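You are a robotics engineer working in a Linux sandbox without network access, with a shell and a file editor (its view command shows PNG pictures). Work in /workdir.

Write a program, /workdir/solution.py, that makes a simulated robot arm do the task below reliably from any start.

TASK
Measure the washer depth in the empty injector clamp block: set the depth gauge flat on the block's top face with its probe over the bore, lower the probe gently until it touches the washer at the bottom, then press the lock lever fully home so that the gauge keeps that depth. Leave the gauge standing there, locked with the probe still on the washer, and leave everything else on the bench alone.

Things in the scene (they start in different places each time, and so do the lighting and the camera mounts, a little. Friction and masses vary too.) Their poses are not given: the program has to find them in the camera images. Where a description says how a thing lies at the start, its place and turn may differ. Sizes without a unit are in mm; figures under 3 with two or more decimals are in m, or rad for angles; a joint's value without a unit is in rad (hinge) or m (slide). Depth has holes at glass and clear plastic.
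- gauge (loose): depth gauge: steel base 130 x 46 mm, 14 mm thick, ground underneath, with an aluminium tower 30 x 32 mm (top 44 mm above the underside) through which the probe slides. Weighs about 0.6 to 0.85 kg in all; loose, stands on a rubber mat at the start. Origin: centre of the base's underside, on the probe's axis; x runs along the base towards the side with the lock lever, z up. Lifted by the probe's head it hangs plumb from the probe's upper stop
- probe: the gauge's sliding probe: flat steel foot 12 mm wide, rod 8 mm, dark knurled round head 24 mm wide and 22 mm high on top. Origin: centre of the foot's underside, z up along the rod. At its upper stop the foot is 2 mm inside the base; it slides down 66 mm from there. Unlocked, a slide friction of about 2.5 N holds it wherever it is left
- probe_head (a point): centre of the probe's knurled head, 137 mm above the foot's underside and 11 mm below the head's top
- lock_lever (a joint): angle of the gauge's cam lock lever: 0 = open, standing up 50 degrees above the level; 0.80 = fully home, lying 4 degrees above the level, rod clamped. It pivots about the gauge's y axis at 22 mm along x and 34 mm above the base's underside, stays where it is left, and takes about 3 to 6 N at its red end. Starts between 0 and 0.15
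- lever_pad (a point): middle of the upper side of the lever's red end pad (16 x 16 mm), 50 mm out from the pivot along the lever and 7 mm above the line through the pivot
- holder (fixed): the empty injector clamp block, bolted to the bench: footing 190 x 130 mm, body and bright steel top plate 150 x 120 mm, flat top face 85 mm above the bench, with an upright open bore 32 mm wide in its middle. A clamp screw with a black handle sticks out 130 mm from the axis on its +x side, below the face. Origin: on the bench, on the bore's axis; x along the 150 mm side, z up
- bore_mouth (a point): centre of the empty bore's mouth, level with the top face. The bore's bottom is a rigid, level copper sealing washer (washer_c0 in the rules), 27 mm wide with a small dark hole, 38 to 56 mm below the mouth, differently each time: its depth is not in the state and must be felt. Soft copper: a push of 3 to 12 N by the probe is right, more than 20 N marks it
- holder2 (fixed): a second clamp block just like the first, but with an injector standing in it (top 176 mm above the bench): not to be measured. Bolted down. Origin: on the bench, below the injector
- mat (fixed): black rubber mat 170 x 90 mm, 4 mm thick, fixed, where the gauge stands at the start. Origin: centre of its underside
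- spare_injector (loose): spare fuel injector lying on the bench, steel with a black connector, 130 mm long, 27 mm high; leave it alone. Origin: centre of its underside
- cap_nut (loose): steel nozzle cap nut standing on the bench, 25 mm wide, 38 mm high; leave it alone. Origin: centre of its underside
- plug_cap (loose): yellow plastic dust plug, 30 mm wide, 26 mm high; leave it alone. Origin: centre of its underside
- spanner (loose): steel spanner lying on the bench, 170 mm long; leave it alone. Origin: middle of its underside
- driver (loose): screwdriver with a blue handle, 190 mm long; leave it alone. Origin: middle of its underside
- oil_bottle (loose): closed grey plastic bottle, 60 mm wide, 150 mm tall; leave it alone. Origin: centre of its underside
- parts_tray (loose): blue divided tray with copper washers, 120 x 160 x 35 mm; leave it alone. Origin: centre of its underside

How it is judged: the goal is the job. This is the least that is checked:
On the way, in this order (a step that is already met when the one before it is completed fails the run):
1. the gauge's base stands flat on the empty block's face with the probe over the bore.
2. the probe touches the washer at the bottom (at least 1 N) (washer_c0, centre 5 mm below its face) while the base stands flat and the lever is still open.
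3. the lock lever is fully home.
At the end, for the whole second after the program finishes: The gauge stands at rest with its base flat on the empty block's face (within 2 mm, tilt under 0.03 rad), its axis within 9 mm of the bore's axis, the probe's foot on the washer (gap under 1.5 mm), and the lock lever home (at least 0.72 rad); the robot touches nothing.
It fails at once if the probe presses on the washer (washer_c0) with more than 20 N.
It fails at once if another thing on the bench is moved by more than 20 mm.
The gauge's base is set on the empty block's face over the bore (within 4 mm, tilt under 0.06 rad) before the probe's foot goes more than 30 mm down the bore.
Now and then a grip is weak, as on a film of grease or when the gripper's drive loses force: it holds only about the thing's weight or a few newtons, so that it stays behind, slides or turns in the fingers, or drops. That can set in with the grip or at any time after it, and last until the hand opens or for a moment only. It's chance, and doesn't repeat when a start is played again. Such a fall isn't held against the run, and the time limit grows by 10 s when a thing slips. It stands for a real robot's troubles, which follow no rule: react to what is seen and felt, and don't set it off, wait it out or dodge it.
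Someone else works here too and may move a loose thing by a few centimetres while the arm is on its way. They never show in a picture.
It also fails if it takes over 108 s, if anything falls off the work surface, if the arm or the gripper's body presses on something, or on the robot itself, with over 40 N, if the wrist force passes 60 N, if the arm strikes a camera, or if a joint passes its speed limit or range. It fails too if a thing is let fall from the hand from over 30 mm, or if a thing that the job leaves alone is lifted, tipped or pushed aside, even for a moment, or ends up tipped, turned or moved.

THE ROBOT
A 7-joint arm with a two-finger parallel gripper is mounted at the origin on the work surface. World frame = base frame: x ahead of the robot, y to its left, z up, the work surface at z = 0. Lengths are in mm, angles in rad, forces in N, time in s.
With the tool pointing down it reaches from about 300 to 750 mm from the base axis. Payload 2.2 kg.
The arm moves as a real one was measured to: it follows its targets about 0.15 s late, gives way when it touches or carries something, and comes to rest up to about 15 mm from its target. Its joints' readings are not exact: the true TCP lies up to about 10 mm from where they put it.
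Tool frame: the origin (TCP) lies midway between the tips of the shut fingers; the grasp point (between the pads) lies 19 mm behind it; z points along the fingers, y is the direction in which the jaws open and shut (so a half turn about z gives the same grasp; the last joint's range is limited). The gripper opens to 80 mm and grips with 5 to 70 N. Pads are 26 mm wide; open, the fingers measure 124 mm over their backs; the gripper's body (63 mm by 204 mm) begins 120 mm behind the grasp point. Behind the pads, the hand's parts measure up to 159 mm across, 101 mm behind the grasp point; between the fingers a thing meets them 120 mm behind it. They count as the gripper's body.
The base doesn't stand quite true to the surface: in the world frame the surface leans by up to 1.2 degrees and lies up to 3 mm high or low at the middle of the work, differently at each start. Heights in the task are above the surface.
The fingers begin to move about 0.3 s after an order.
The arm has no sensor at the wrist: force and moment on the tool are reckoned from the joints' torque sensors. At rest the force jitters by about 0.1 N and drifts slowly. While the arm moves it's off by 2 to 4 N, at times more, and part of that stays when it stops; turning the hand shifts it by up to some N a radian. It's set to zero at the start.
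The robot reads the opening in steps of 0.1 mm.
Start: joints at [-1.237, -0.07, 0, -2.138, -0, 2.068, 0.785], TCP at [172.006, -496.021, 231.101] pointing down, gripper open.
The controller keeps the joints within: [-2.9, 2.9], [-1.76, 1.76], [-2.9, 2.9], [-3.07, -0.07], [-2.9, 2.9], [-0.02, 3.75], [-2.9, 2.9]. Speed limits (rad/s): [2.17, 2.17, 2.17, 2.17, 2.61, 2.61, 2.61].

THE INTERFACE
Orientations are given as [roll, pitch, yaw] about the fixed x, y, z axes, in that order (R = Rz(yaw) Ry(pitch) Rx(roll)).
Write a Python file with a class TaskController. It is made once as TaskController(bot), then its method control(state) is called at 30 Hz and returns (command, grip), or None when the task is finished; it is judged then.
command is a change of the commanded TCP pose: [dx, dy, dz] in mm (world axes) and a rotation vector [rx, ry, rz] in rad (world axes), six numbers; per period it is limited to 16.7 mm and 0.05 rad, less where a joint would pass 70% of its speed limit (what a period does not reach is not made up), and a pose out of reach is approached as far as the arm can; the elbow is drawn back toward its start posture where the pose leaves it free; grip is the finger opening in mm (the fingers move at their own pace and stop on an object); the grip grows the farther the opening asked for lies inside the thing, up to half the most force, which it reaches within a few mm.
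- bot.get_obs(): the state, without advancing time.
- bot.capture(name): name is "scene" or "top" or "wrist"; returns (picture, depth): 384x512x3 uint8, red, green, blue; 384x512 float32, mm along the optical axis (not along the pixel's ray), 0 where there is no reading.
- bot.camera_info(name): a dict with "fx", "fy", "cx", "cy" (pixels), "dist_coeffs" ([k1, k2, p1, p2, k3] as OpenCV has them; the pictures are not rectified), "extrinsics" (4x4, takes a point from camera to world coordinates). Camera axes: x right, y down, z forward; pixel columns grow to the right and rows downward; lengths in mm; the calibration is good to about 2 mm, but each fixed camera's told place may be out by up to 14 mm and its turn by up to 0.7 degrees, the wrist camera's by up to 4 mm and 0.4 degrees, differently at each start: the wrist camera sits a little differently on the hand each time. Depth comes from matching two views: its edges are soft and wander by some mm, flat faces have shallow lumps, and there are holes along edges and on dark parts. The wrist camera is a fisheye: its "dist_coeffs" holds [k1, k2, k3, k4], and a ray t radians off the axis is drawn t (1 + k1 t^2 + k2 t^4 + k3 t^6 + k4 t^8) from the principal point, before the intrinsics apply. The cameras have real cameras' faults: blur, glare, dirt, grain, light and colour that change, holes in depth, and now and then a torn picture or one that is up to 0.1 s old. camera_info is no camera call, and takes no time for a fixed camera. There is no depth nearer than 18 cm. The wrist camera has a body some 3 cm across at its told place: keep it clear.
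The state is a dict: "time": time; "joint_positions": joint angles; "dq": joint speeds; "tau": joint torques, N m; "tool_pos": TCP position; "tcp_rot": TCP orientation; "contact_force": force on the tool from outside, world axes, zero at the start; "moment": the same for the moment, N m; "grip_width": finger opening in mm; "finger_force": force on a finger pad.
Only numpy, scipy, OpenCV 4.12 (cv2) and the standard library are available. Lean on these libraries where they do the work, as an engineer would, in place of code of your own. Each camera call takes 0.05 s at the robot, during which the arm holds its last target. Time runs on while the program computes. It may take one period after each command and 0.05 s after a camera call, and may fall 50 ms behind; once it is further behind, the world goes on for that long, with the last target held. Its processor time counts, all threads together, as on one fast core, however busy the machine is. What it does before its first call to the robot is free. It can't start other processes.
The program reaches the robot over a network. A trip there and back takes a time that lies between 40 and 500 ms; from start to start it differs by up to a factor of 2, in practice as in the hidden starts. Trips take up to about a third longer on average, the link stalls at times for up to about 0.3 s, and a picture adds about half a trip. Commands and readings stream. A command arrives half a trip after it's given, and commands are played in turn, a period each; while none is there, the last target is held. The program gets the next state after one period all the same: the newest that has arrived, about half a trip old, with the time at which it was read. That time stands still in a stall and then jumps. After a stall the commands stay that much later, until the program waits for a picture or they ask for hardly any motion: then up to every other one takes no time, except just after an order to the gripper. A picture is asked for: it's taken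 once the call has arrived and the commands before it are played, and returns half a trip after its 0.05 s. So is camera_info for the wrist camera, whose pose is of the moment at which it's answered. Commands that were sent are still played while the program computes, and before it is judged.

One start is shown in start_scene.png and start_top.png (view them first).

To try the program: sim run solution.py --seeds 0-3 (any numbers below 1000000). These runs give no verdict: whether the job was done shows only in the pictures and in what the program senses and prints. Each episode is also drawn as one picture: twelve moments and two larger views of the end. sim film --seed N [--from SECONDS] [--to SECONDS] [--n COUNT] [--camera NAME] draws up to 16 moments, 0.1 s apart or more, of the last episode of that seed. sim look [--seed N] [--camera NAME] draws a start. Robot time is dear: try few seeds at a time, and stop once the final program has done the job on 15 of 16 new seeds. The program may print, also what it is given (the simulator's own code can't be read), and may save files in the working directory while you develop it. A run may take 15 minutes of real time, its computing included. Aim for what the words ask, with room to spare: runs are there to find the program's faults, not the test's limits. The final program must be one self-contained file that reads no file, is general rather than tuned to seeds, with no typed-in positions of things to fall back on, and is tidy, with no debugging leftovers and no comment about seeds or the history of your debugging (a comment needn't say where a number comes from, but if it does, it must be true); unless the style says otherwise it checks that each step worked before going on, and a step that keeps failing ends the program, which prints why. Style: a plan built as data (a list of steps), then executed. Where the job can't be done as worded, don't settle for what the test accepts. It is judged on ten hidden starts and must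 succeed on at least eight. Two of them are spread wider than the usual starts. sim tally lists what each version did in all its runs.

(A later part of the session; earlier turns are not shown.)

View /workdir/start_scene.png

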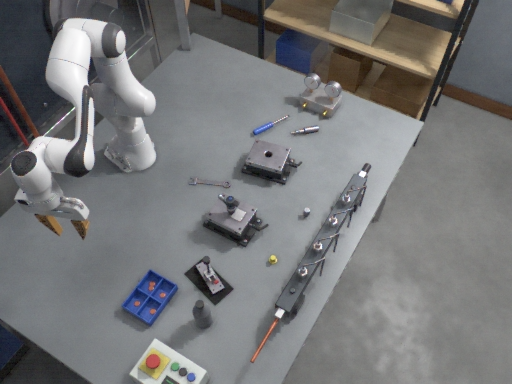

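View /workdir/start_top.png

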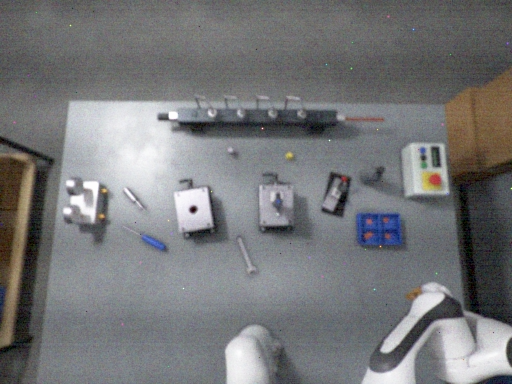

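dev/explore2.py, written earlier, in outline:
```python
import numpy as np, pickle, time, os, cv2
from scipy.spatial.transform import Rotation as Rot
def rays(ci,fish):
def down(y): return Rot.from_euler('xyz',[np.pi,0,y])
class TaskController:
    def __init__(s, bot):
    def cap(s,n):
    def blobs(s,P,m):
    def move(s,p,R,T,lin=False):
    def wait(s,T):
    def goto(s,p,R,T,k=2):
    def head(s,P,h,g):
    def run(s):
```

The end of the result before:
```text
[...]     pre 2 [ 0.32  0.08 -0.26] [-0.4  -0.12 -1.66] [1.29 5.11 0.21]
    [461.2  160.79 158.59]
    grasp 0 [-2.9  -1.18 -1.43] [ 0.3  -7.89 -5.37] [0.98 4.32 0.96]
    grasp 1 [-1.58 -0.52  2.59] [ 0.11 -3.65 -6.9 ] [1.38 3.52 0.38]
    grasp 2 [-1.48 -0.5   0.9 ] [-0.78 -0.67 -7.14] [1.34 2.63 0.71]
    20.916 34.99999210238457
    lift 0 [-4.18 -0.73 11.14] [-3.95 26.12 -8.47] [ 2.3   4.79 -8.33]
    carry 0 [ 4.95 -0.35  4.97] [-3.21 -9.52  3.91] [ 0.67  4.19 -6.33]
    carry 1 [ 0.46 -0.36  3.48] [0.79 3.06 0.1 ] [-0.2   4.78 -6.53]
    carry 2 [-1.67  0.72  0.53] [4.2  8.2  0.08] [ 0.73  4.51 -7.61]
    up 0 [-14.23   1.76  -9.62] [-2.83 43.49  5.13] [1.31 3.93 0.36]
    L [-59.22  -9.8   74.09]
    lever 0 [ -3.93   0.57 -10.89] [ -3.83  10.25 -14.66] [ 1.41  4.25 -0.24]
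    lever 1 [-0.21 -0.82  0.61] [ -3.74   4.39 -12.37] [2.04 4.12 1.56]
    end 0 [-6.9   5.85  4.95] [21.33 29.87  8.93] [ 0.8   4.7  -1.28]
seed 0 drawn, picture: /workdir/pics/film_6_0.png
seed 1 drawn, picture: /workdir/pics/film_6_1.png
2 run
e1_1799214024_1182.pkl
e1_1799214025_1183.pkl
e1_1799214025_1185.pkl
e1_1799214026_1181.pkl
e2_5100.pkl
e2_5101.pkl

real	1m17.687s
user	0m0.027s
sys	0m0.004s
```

```bash
cd /workdir; cat > dev/plot.py <<'EOF'
import numpy as np,cv2
def plot(panels,t,marks=(),W=1800,H=230,path='pics/p.png'):
    cols=[(0,0,220),(0,150,0),(220,0,0),(0,0,0),(200,0,200)]; out=[]
    t=np.array(t); X=((t-t[0])/(t[-1]-t[0])*(W-70)+60).astype(int)
    for name,Y,lim in panels:
        Y=np.array(Y).reshape(len(t),-1); lo,hi=lim or (Y.min(),Y.max()); im=np.full((H,W,3),255,np.uint8)
        for v in np.linspace(lo,hi,9):
            y=int(H-10-(v-lo)/(hi-lo)*(H-20)); cv2.line(im,(60,y),(W,y),(220,220,220)); cv2.putText(im,'%.1f'%v,(0,y+4),0,.4,(0,0,0))
        for s in range(int(t[0])+1,int(t[-1])+1):
            x=int((s-t[0])/(t[-1]-t[0])*(W-70)+60); cv2.line(im,(x,0),(x,H),(235,235,235))
            if s%2==0: cv2.putText(im,str(s),(x,H-2),0,.35,(0,0,0))
        for tt,m in marks:
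            x=int((tt-t[0])/(t[-1]-t[0])*(W-70)+60); cv2.line(im,(x,0),(x,H),(0,160,255)); cv2.putText(im,m,(x,24),0,.4,(0,90,200))
        for k in range(Y.shape[1]):
            cv2.polylines(im,[np.c_[X,H-10-np.clip((Y[:,k]-lo)/(hi-lo),0,1)*(H-20)].astype(np.int32)],False,cols[k])
        cv2.putText(im,name,(70,12),0,.5,(0,0,0)); out.append(im)
    cv2.imwrite(path,np.vstack(out))
EOF
cat > dev/v3.py <<'EOF'
import pickle,sys,numpy as np,cv2
sys.path.insert(0,'dev')
from plot import plot
from scipy.spatial.transform import Rotation as Rot
for k,f in enumerate(sys.argv[1:]):
    log,caps=pickle.load(open(f,'rb'))
    log=[l for l in log if l[0]['time']>36]
    t=[l[0]['time'] for l in log]; p=np.array([l[0]['tool_pos'] for l in log]); c=np.array([l[1] for l in log])
    F=np.array([l[0]['contact_force'] for l in log])
    marks=[(t[i],log[i][3]) for i in range(1,len(t)) if log[i][3]!=log[i-1][3]]
    r=np.array([l[0]['tcp_rot'] for l in log]); r[:,0]=r[:,0]%(2*np.pi)-np.pi; r[:,2]-=np.median(r[:,2])
    plot([('z, cmd',np.c_[p[:,2],c[:,2]],(110,270)),('pos-cmd',p-c,(-16,16)),('xy',p[:,:2]-p[len(p)//4,:2],(-8,8)),('F',F,(-10,22)),('rot',r*1000,(-40,40))],t,marks,path='pics/p%d.png'%k)
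    ims=[c[1][...,::-1] for c in caps[2:]]
    ims+= [ims[0]*0]*(-len(ims)%4)
    cv2.imwrite('pics/a%d.png'%k,np.vstack([np.hstack(ims[i:i+4]) for i in range(0,len(ims),4)]))
EOF
python3 dev/v3.py data/e2_*
```

View /workdir/pics/p0.png

View /workdir/pics/a0.png

View /workdir/pics/p1.png

View /workdir/pics/a1.png

View /workdir/pics/film_6_0.png

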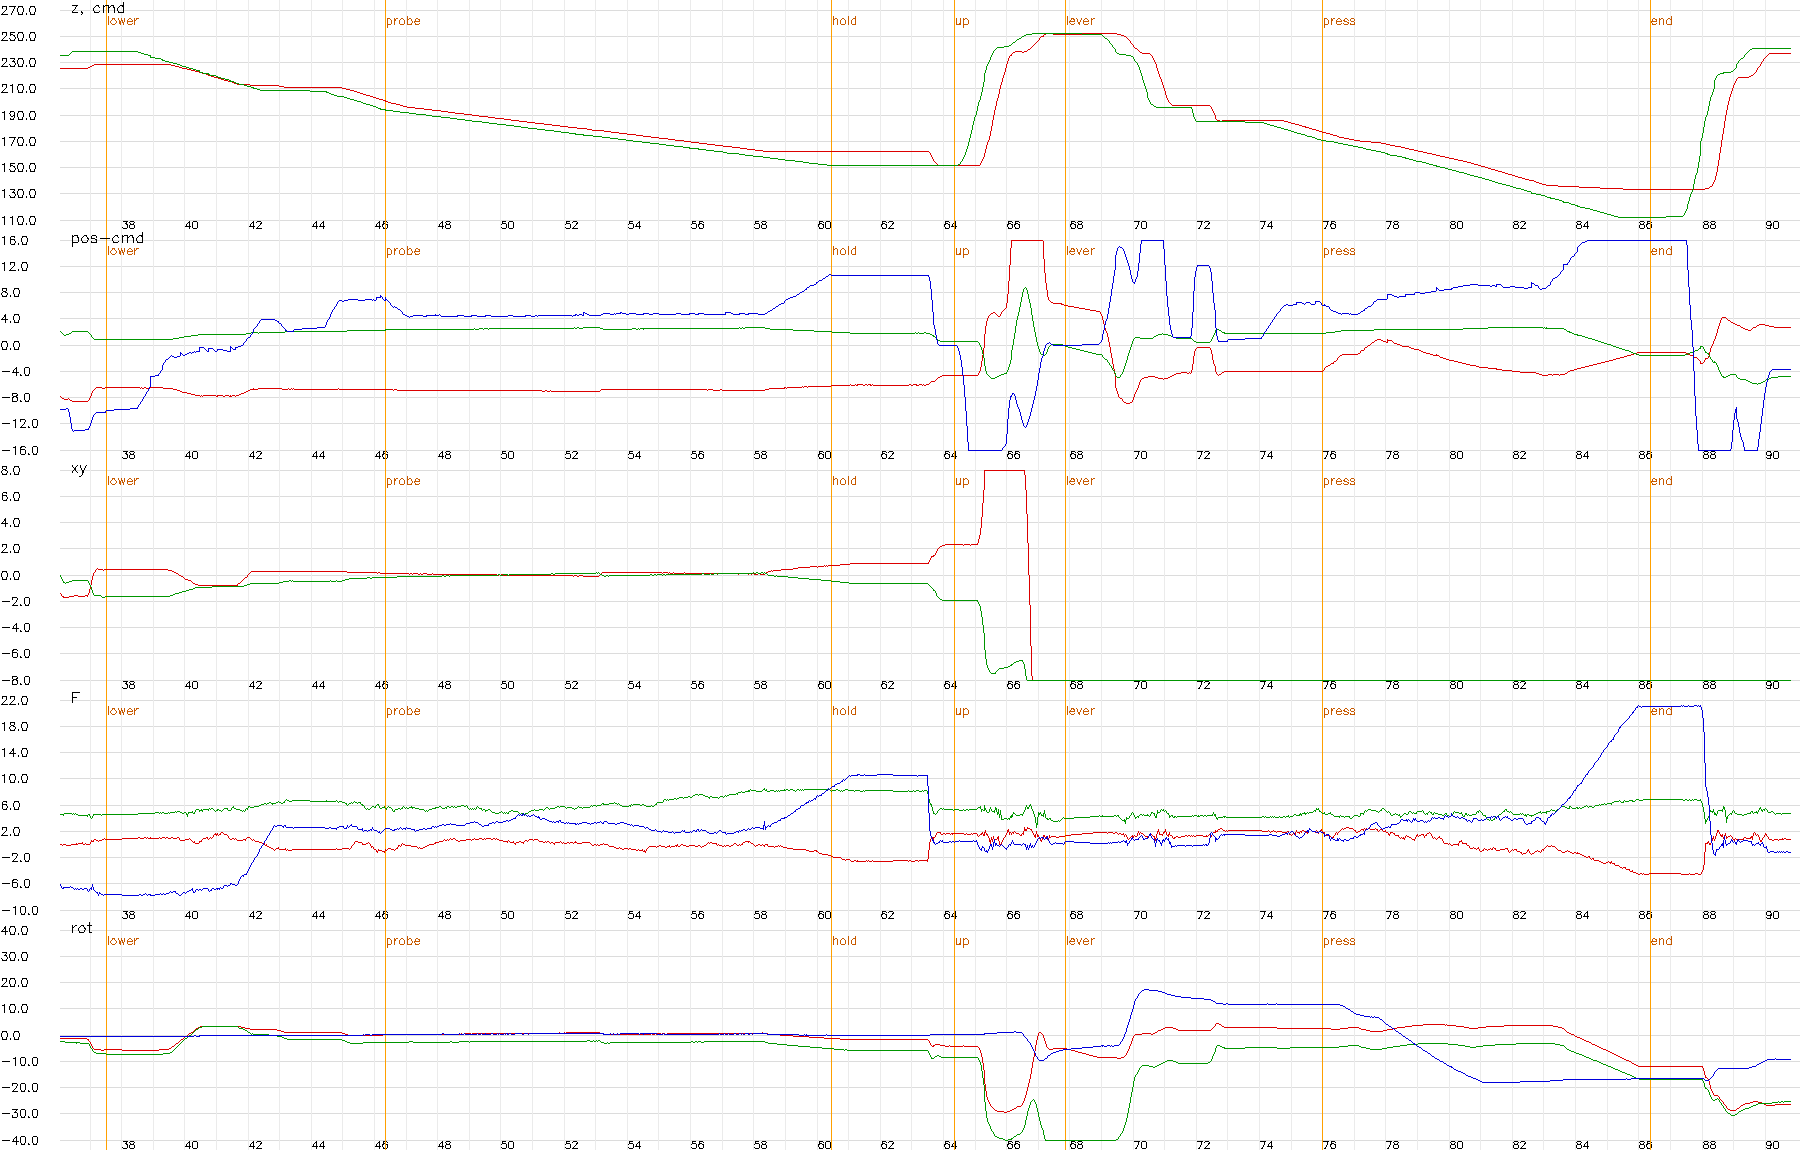

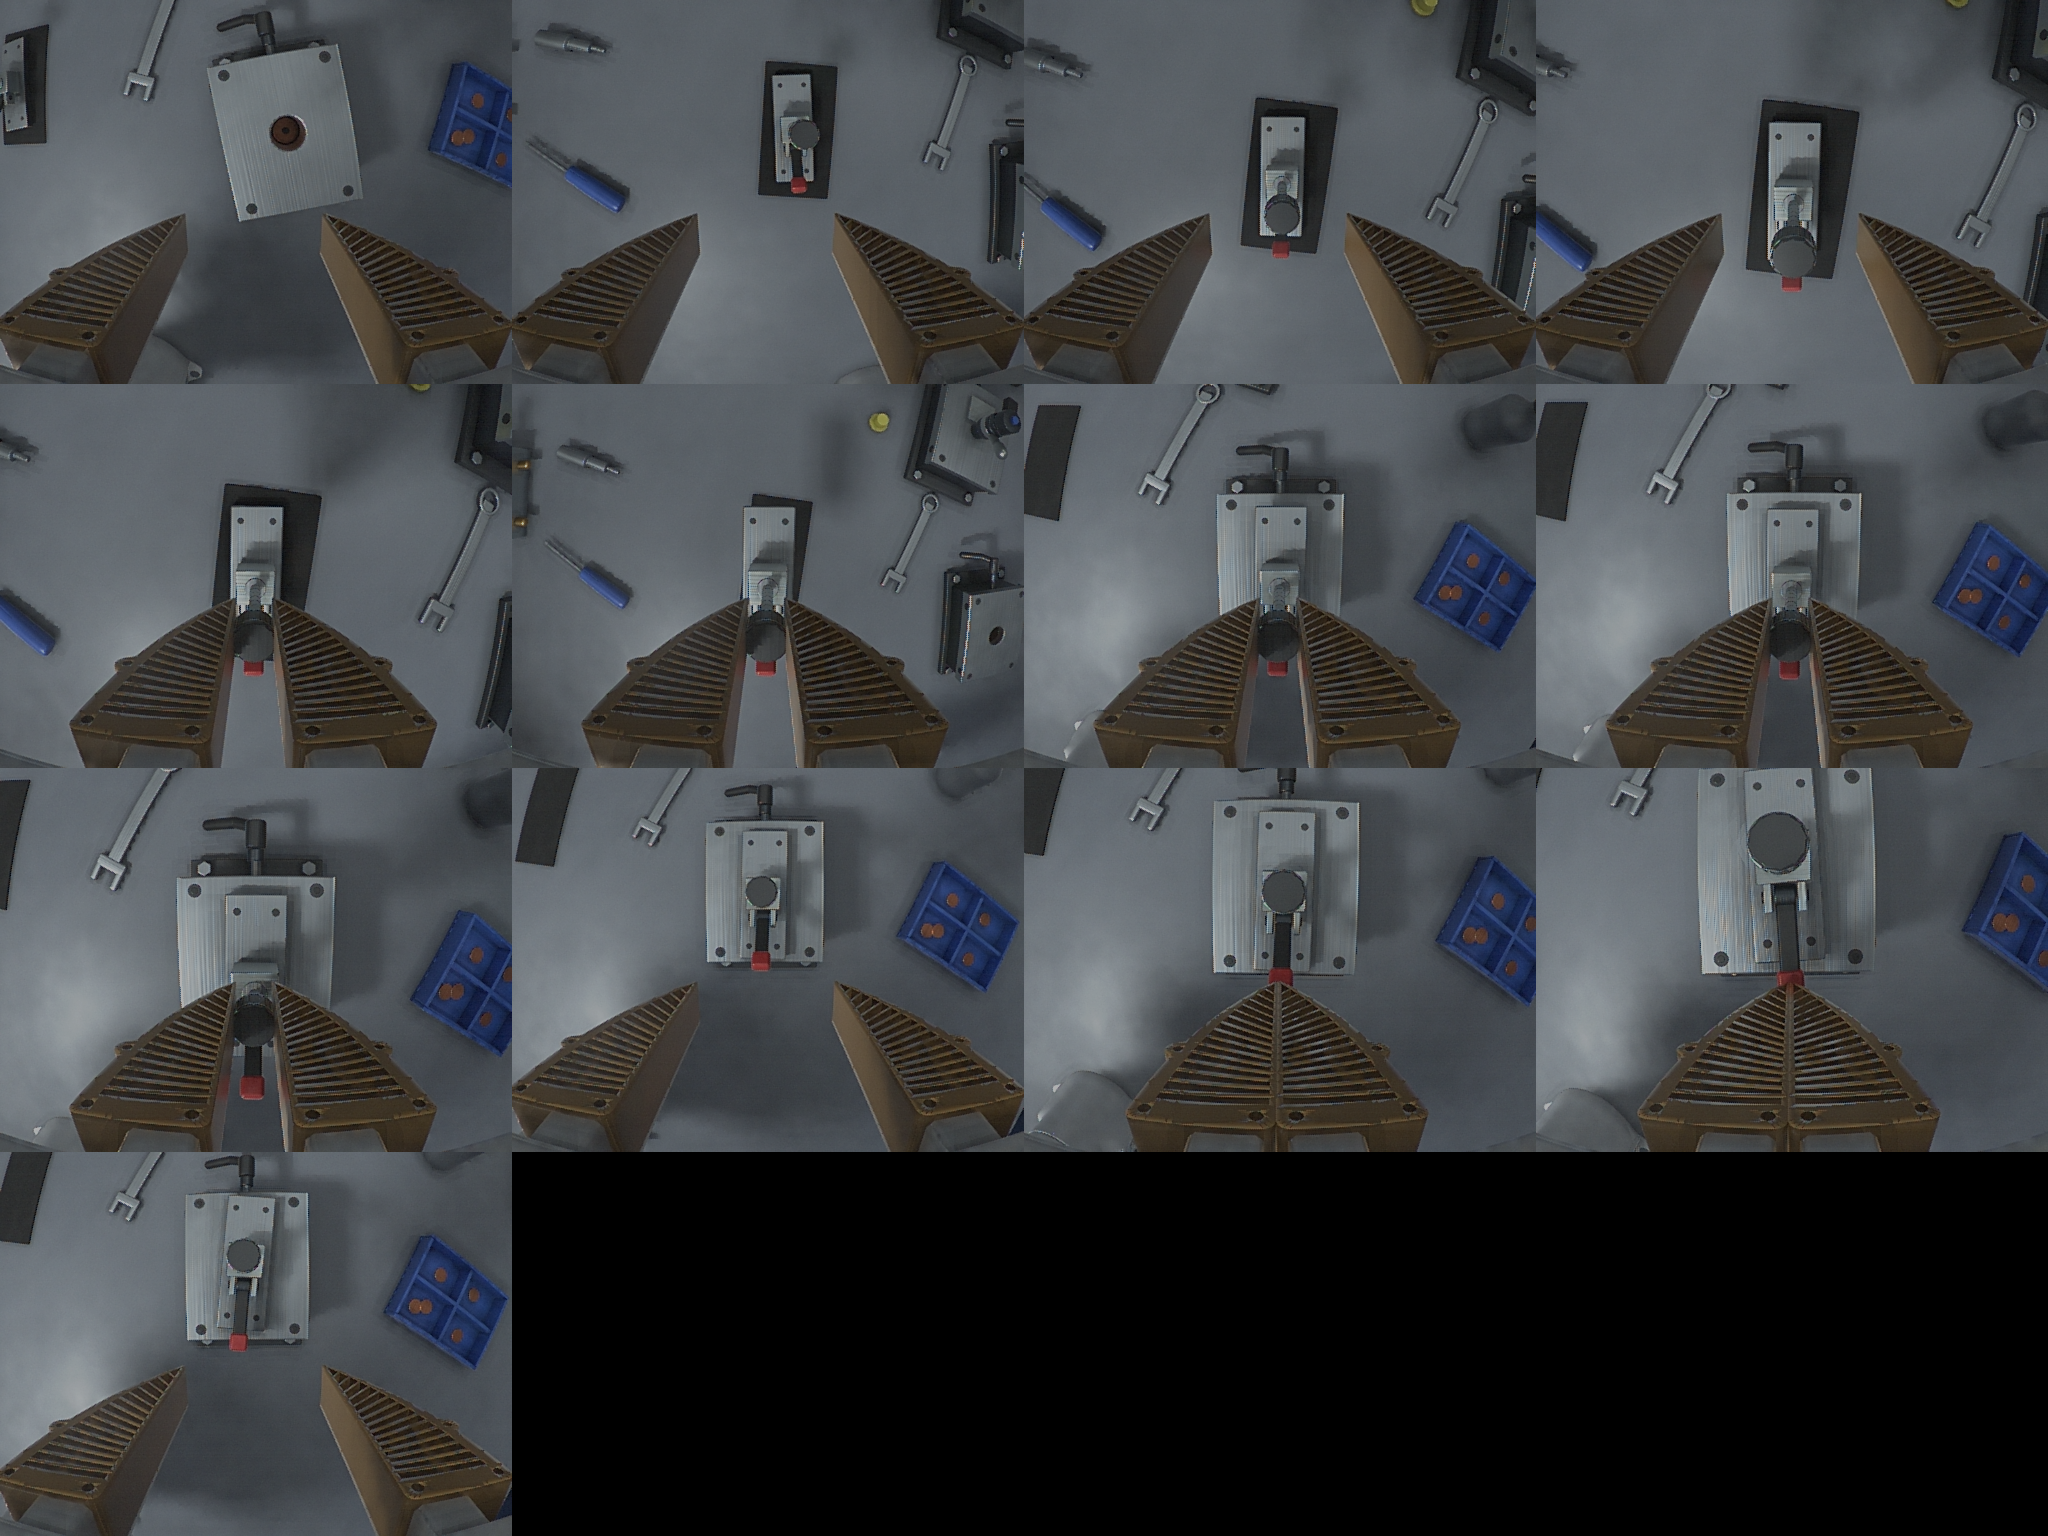

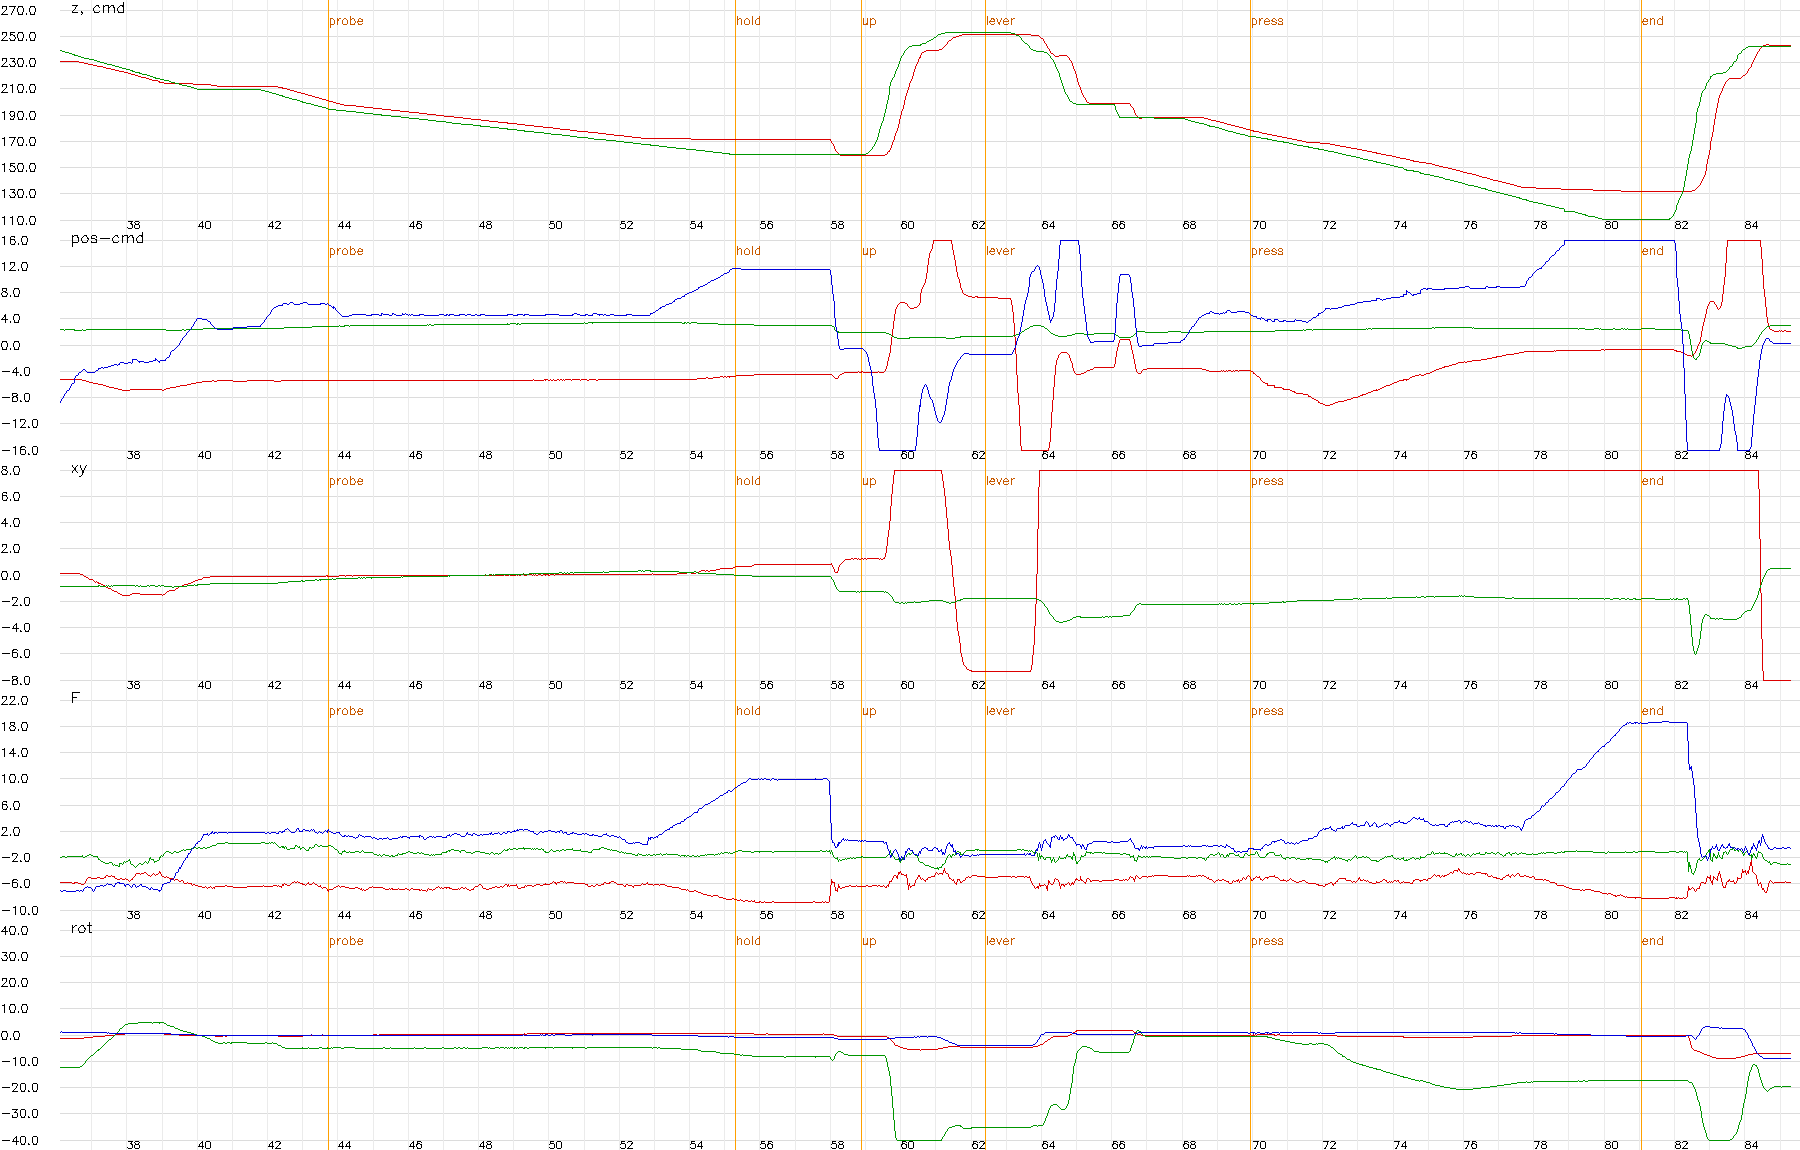

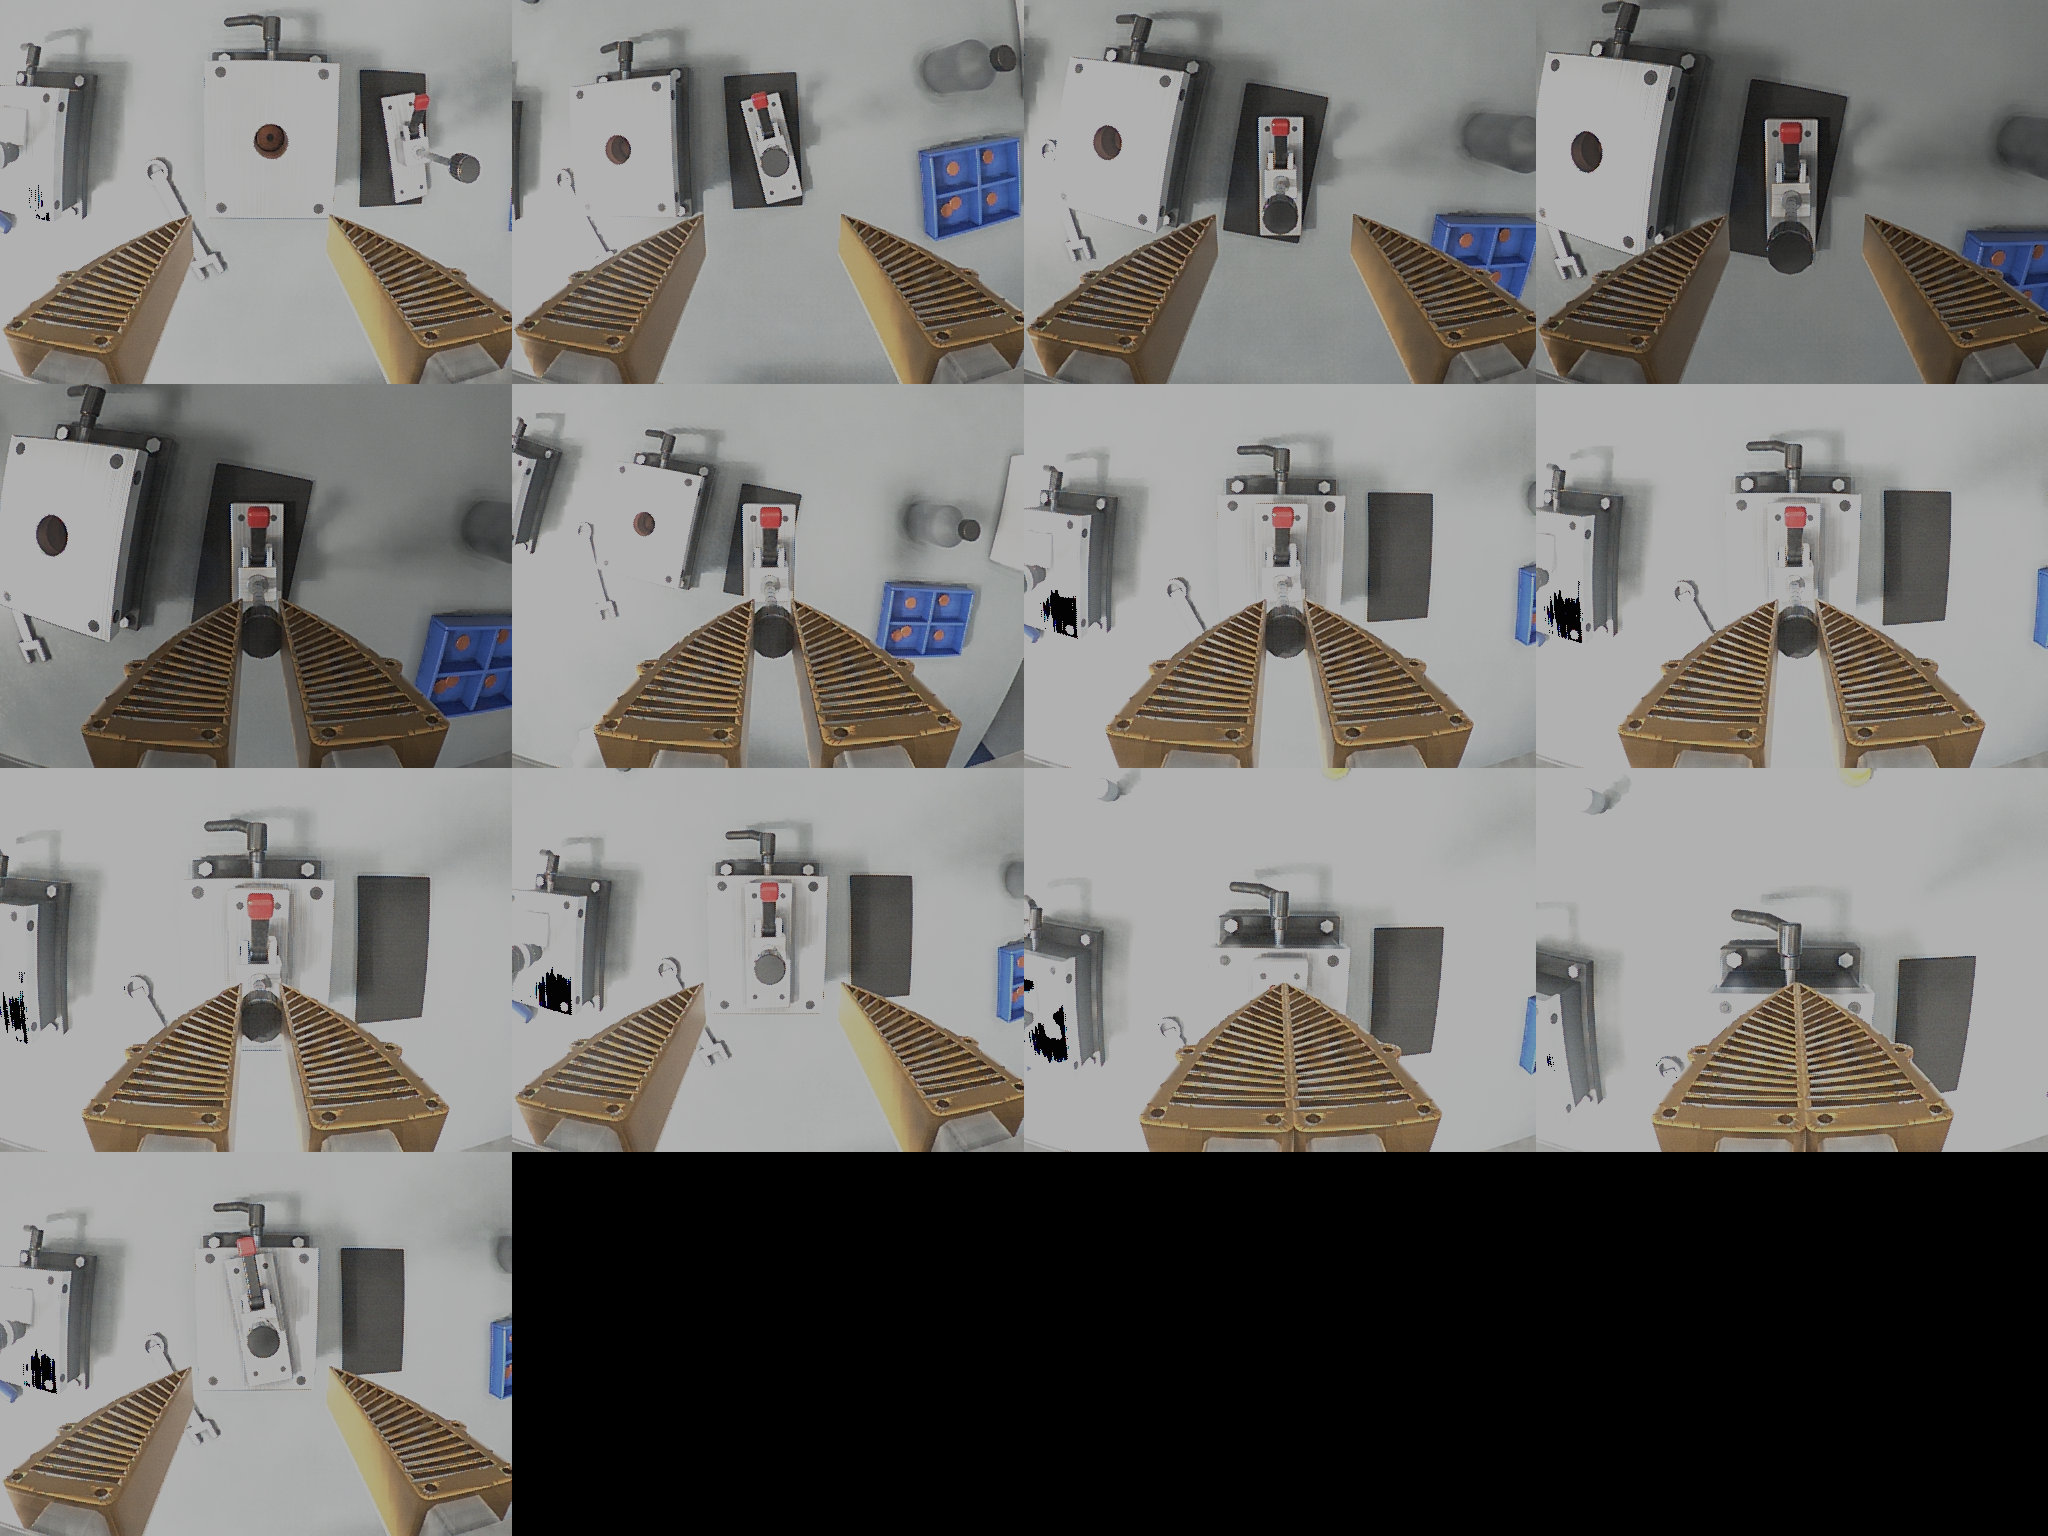

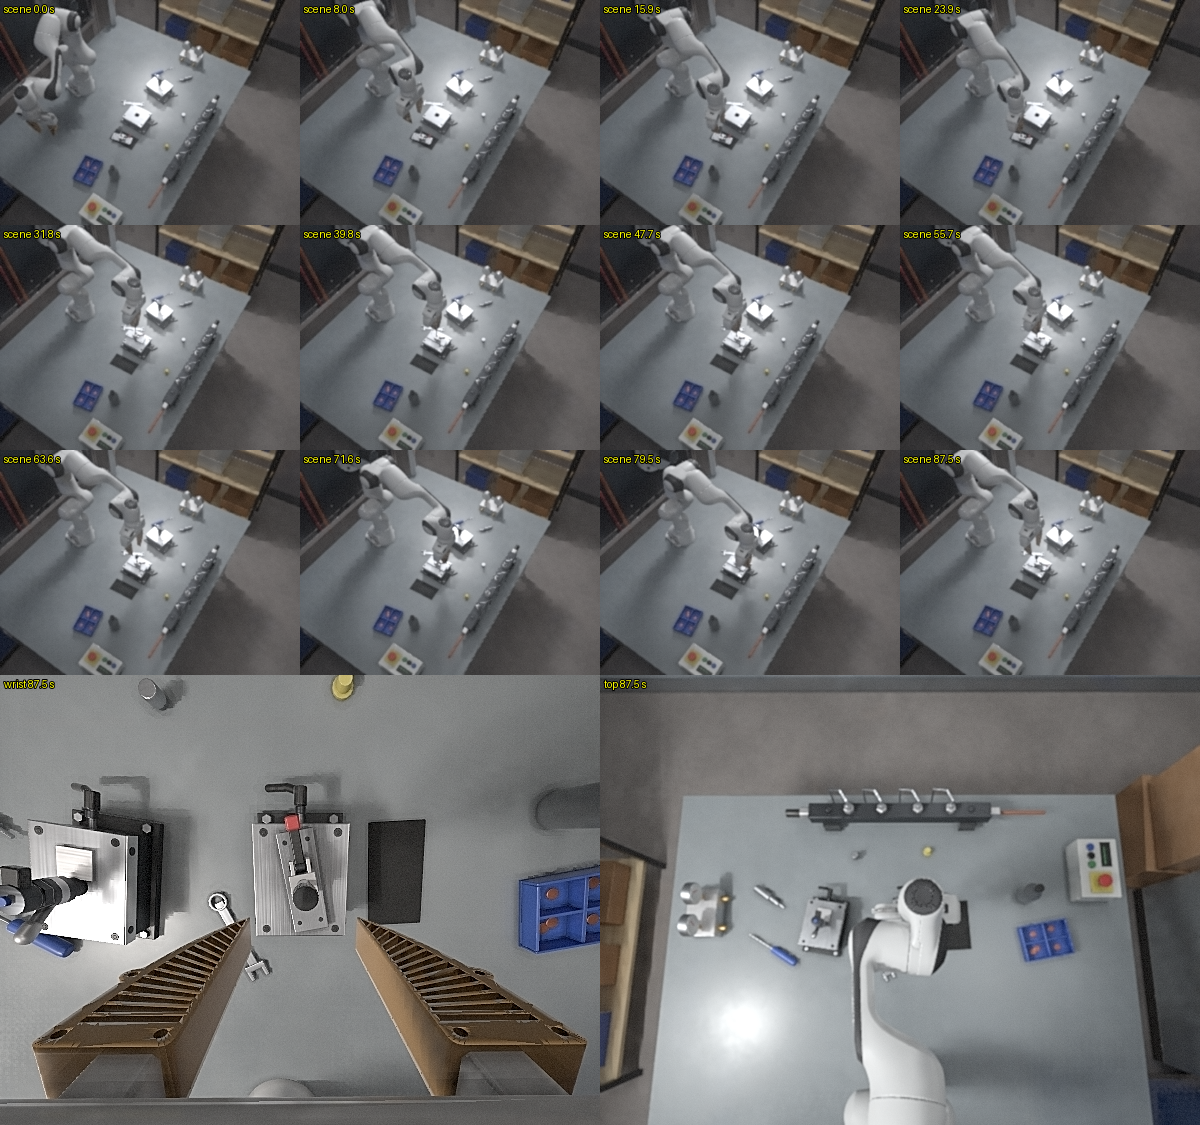

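```bash
cd /workdir; cat > dev/v4.py <<'EOF'
import pickle,glob,numpy as np,cv2,sys
sys.path.insert(0,'dev')
from explore2 import rays
rows=[]
for f in sorted(glob.glob('data/e2_*')):
    log,caps=pickle.load(open(f,'rb')); r=[];r2=[]
    for k in (4,8,11,14):
        n,im,d,ci,o,tag=caps[k]; E=ci['extrinsics']
        P=(rays(ci,n=='wrist')*d[...,None])@E[:3,:3].T+E[:3,3]
        h=P[...,2]-(0 if k==4 else 80)
        v=cv2.applyColorMap(np.clip(h/110*255,0,255).astype(np.uint8),cv2.COLORMAP_TURBO); v[d==0]=0
        y0=100 if k<10 else 40
        r.append(cv2.resize(v[y0:y0+170,175:345],None,fx=3,fy=3,interpolation=0));r2.append(cv2.resize(im[y0:y0+170,175:345,::-1],None,fx=3,fy=3,interpolation=0))
    rows+= [np.hstack(r),np.hstack(r2)]
cv2.imwrite('pics/a.png',np.vstack(rows))
rows=[]
for f in sorted(glob.glob('data/e1_*'),key=lambda f:f.split('_')[-1]):
    log,caps=pickle.load(open(f,'rb')); r=[]
    for k in (2,3):
        n,im,d,ci,o=caps[k]
        v=cv2.applyColorMap(np.clip((d-175)/40*255,0,255).astype(np.uint8),cv2.COLORMAP_TURBO); v[d==0]=0
        r+=[cv2.resize(x[200:280,150:360],None,fx=2.4,fy=2.4,interpolation=0) for x in (v,im[...,::-1])]
    rows.append(np.hstack(r))
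cv2.imwrite('pics/b.png',np.vstack(rows))
EOF
python3 dev/v4.py
```

View /workdir/pics/a.png

View /workdir/pics/b.png

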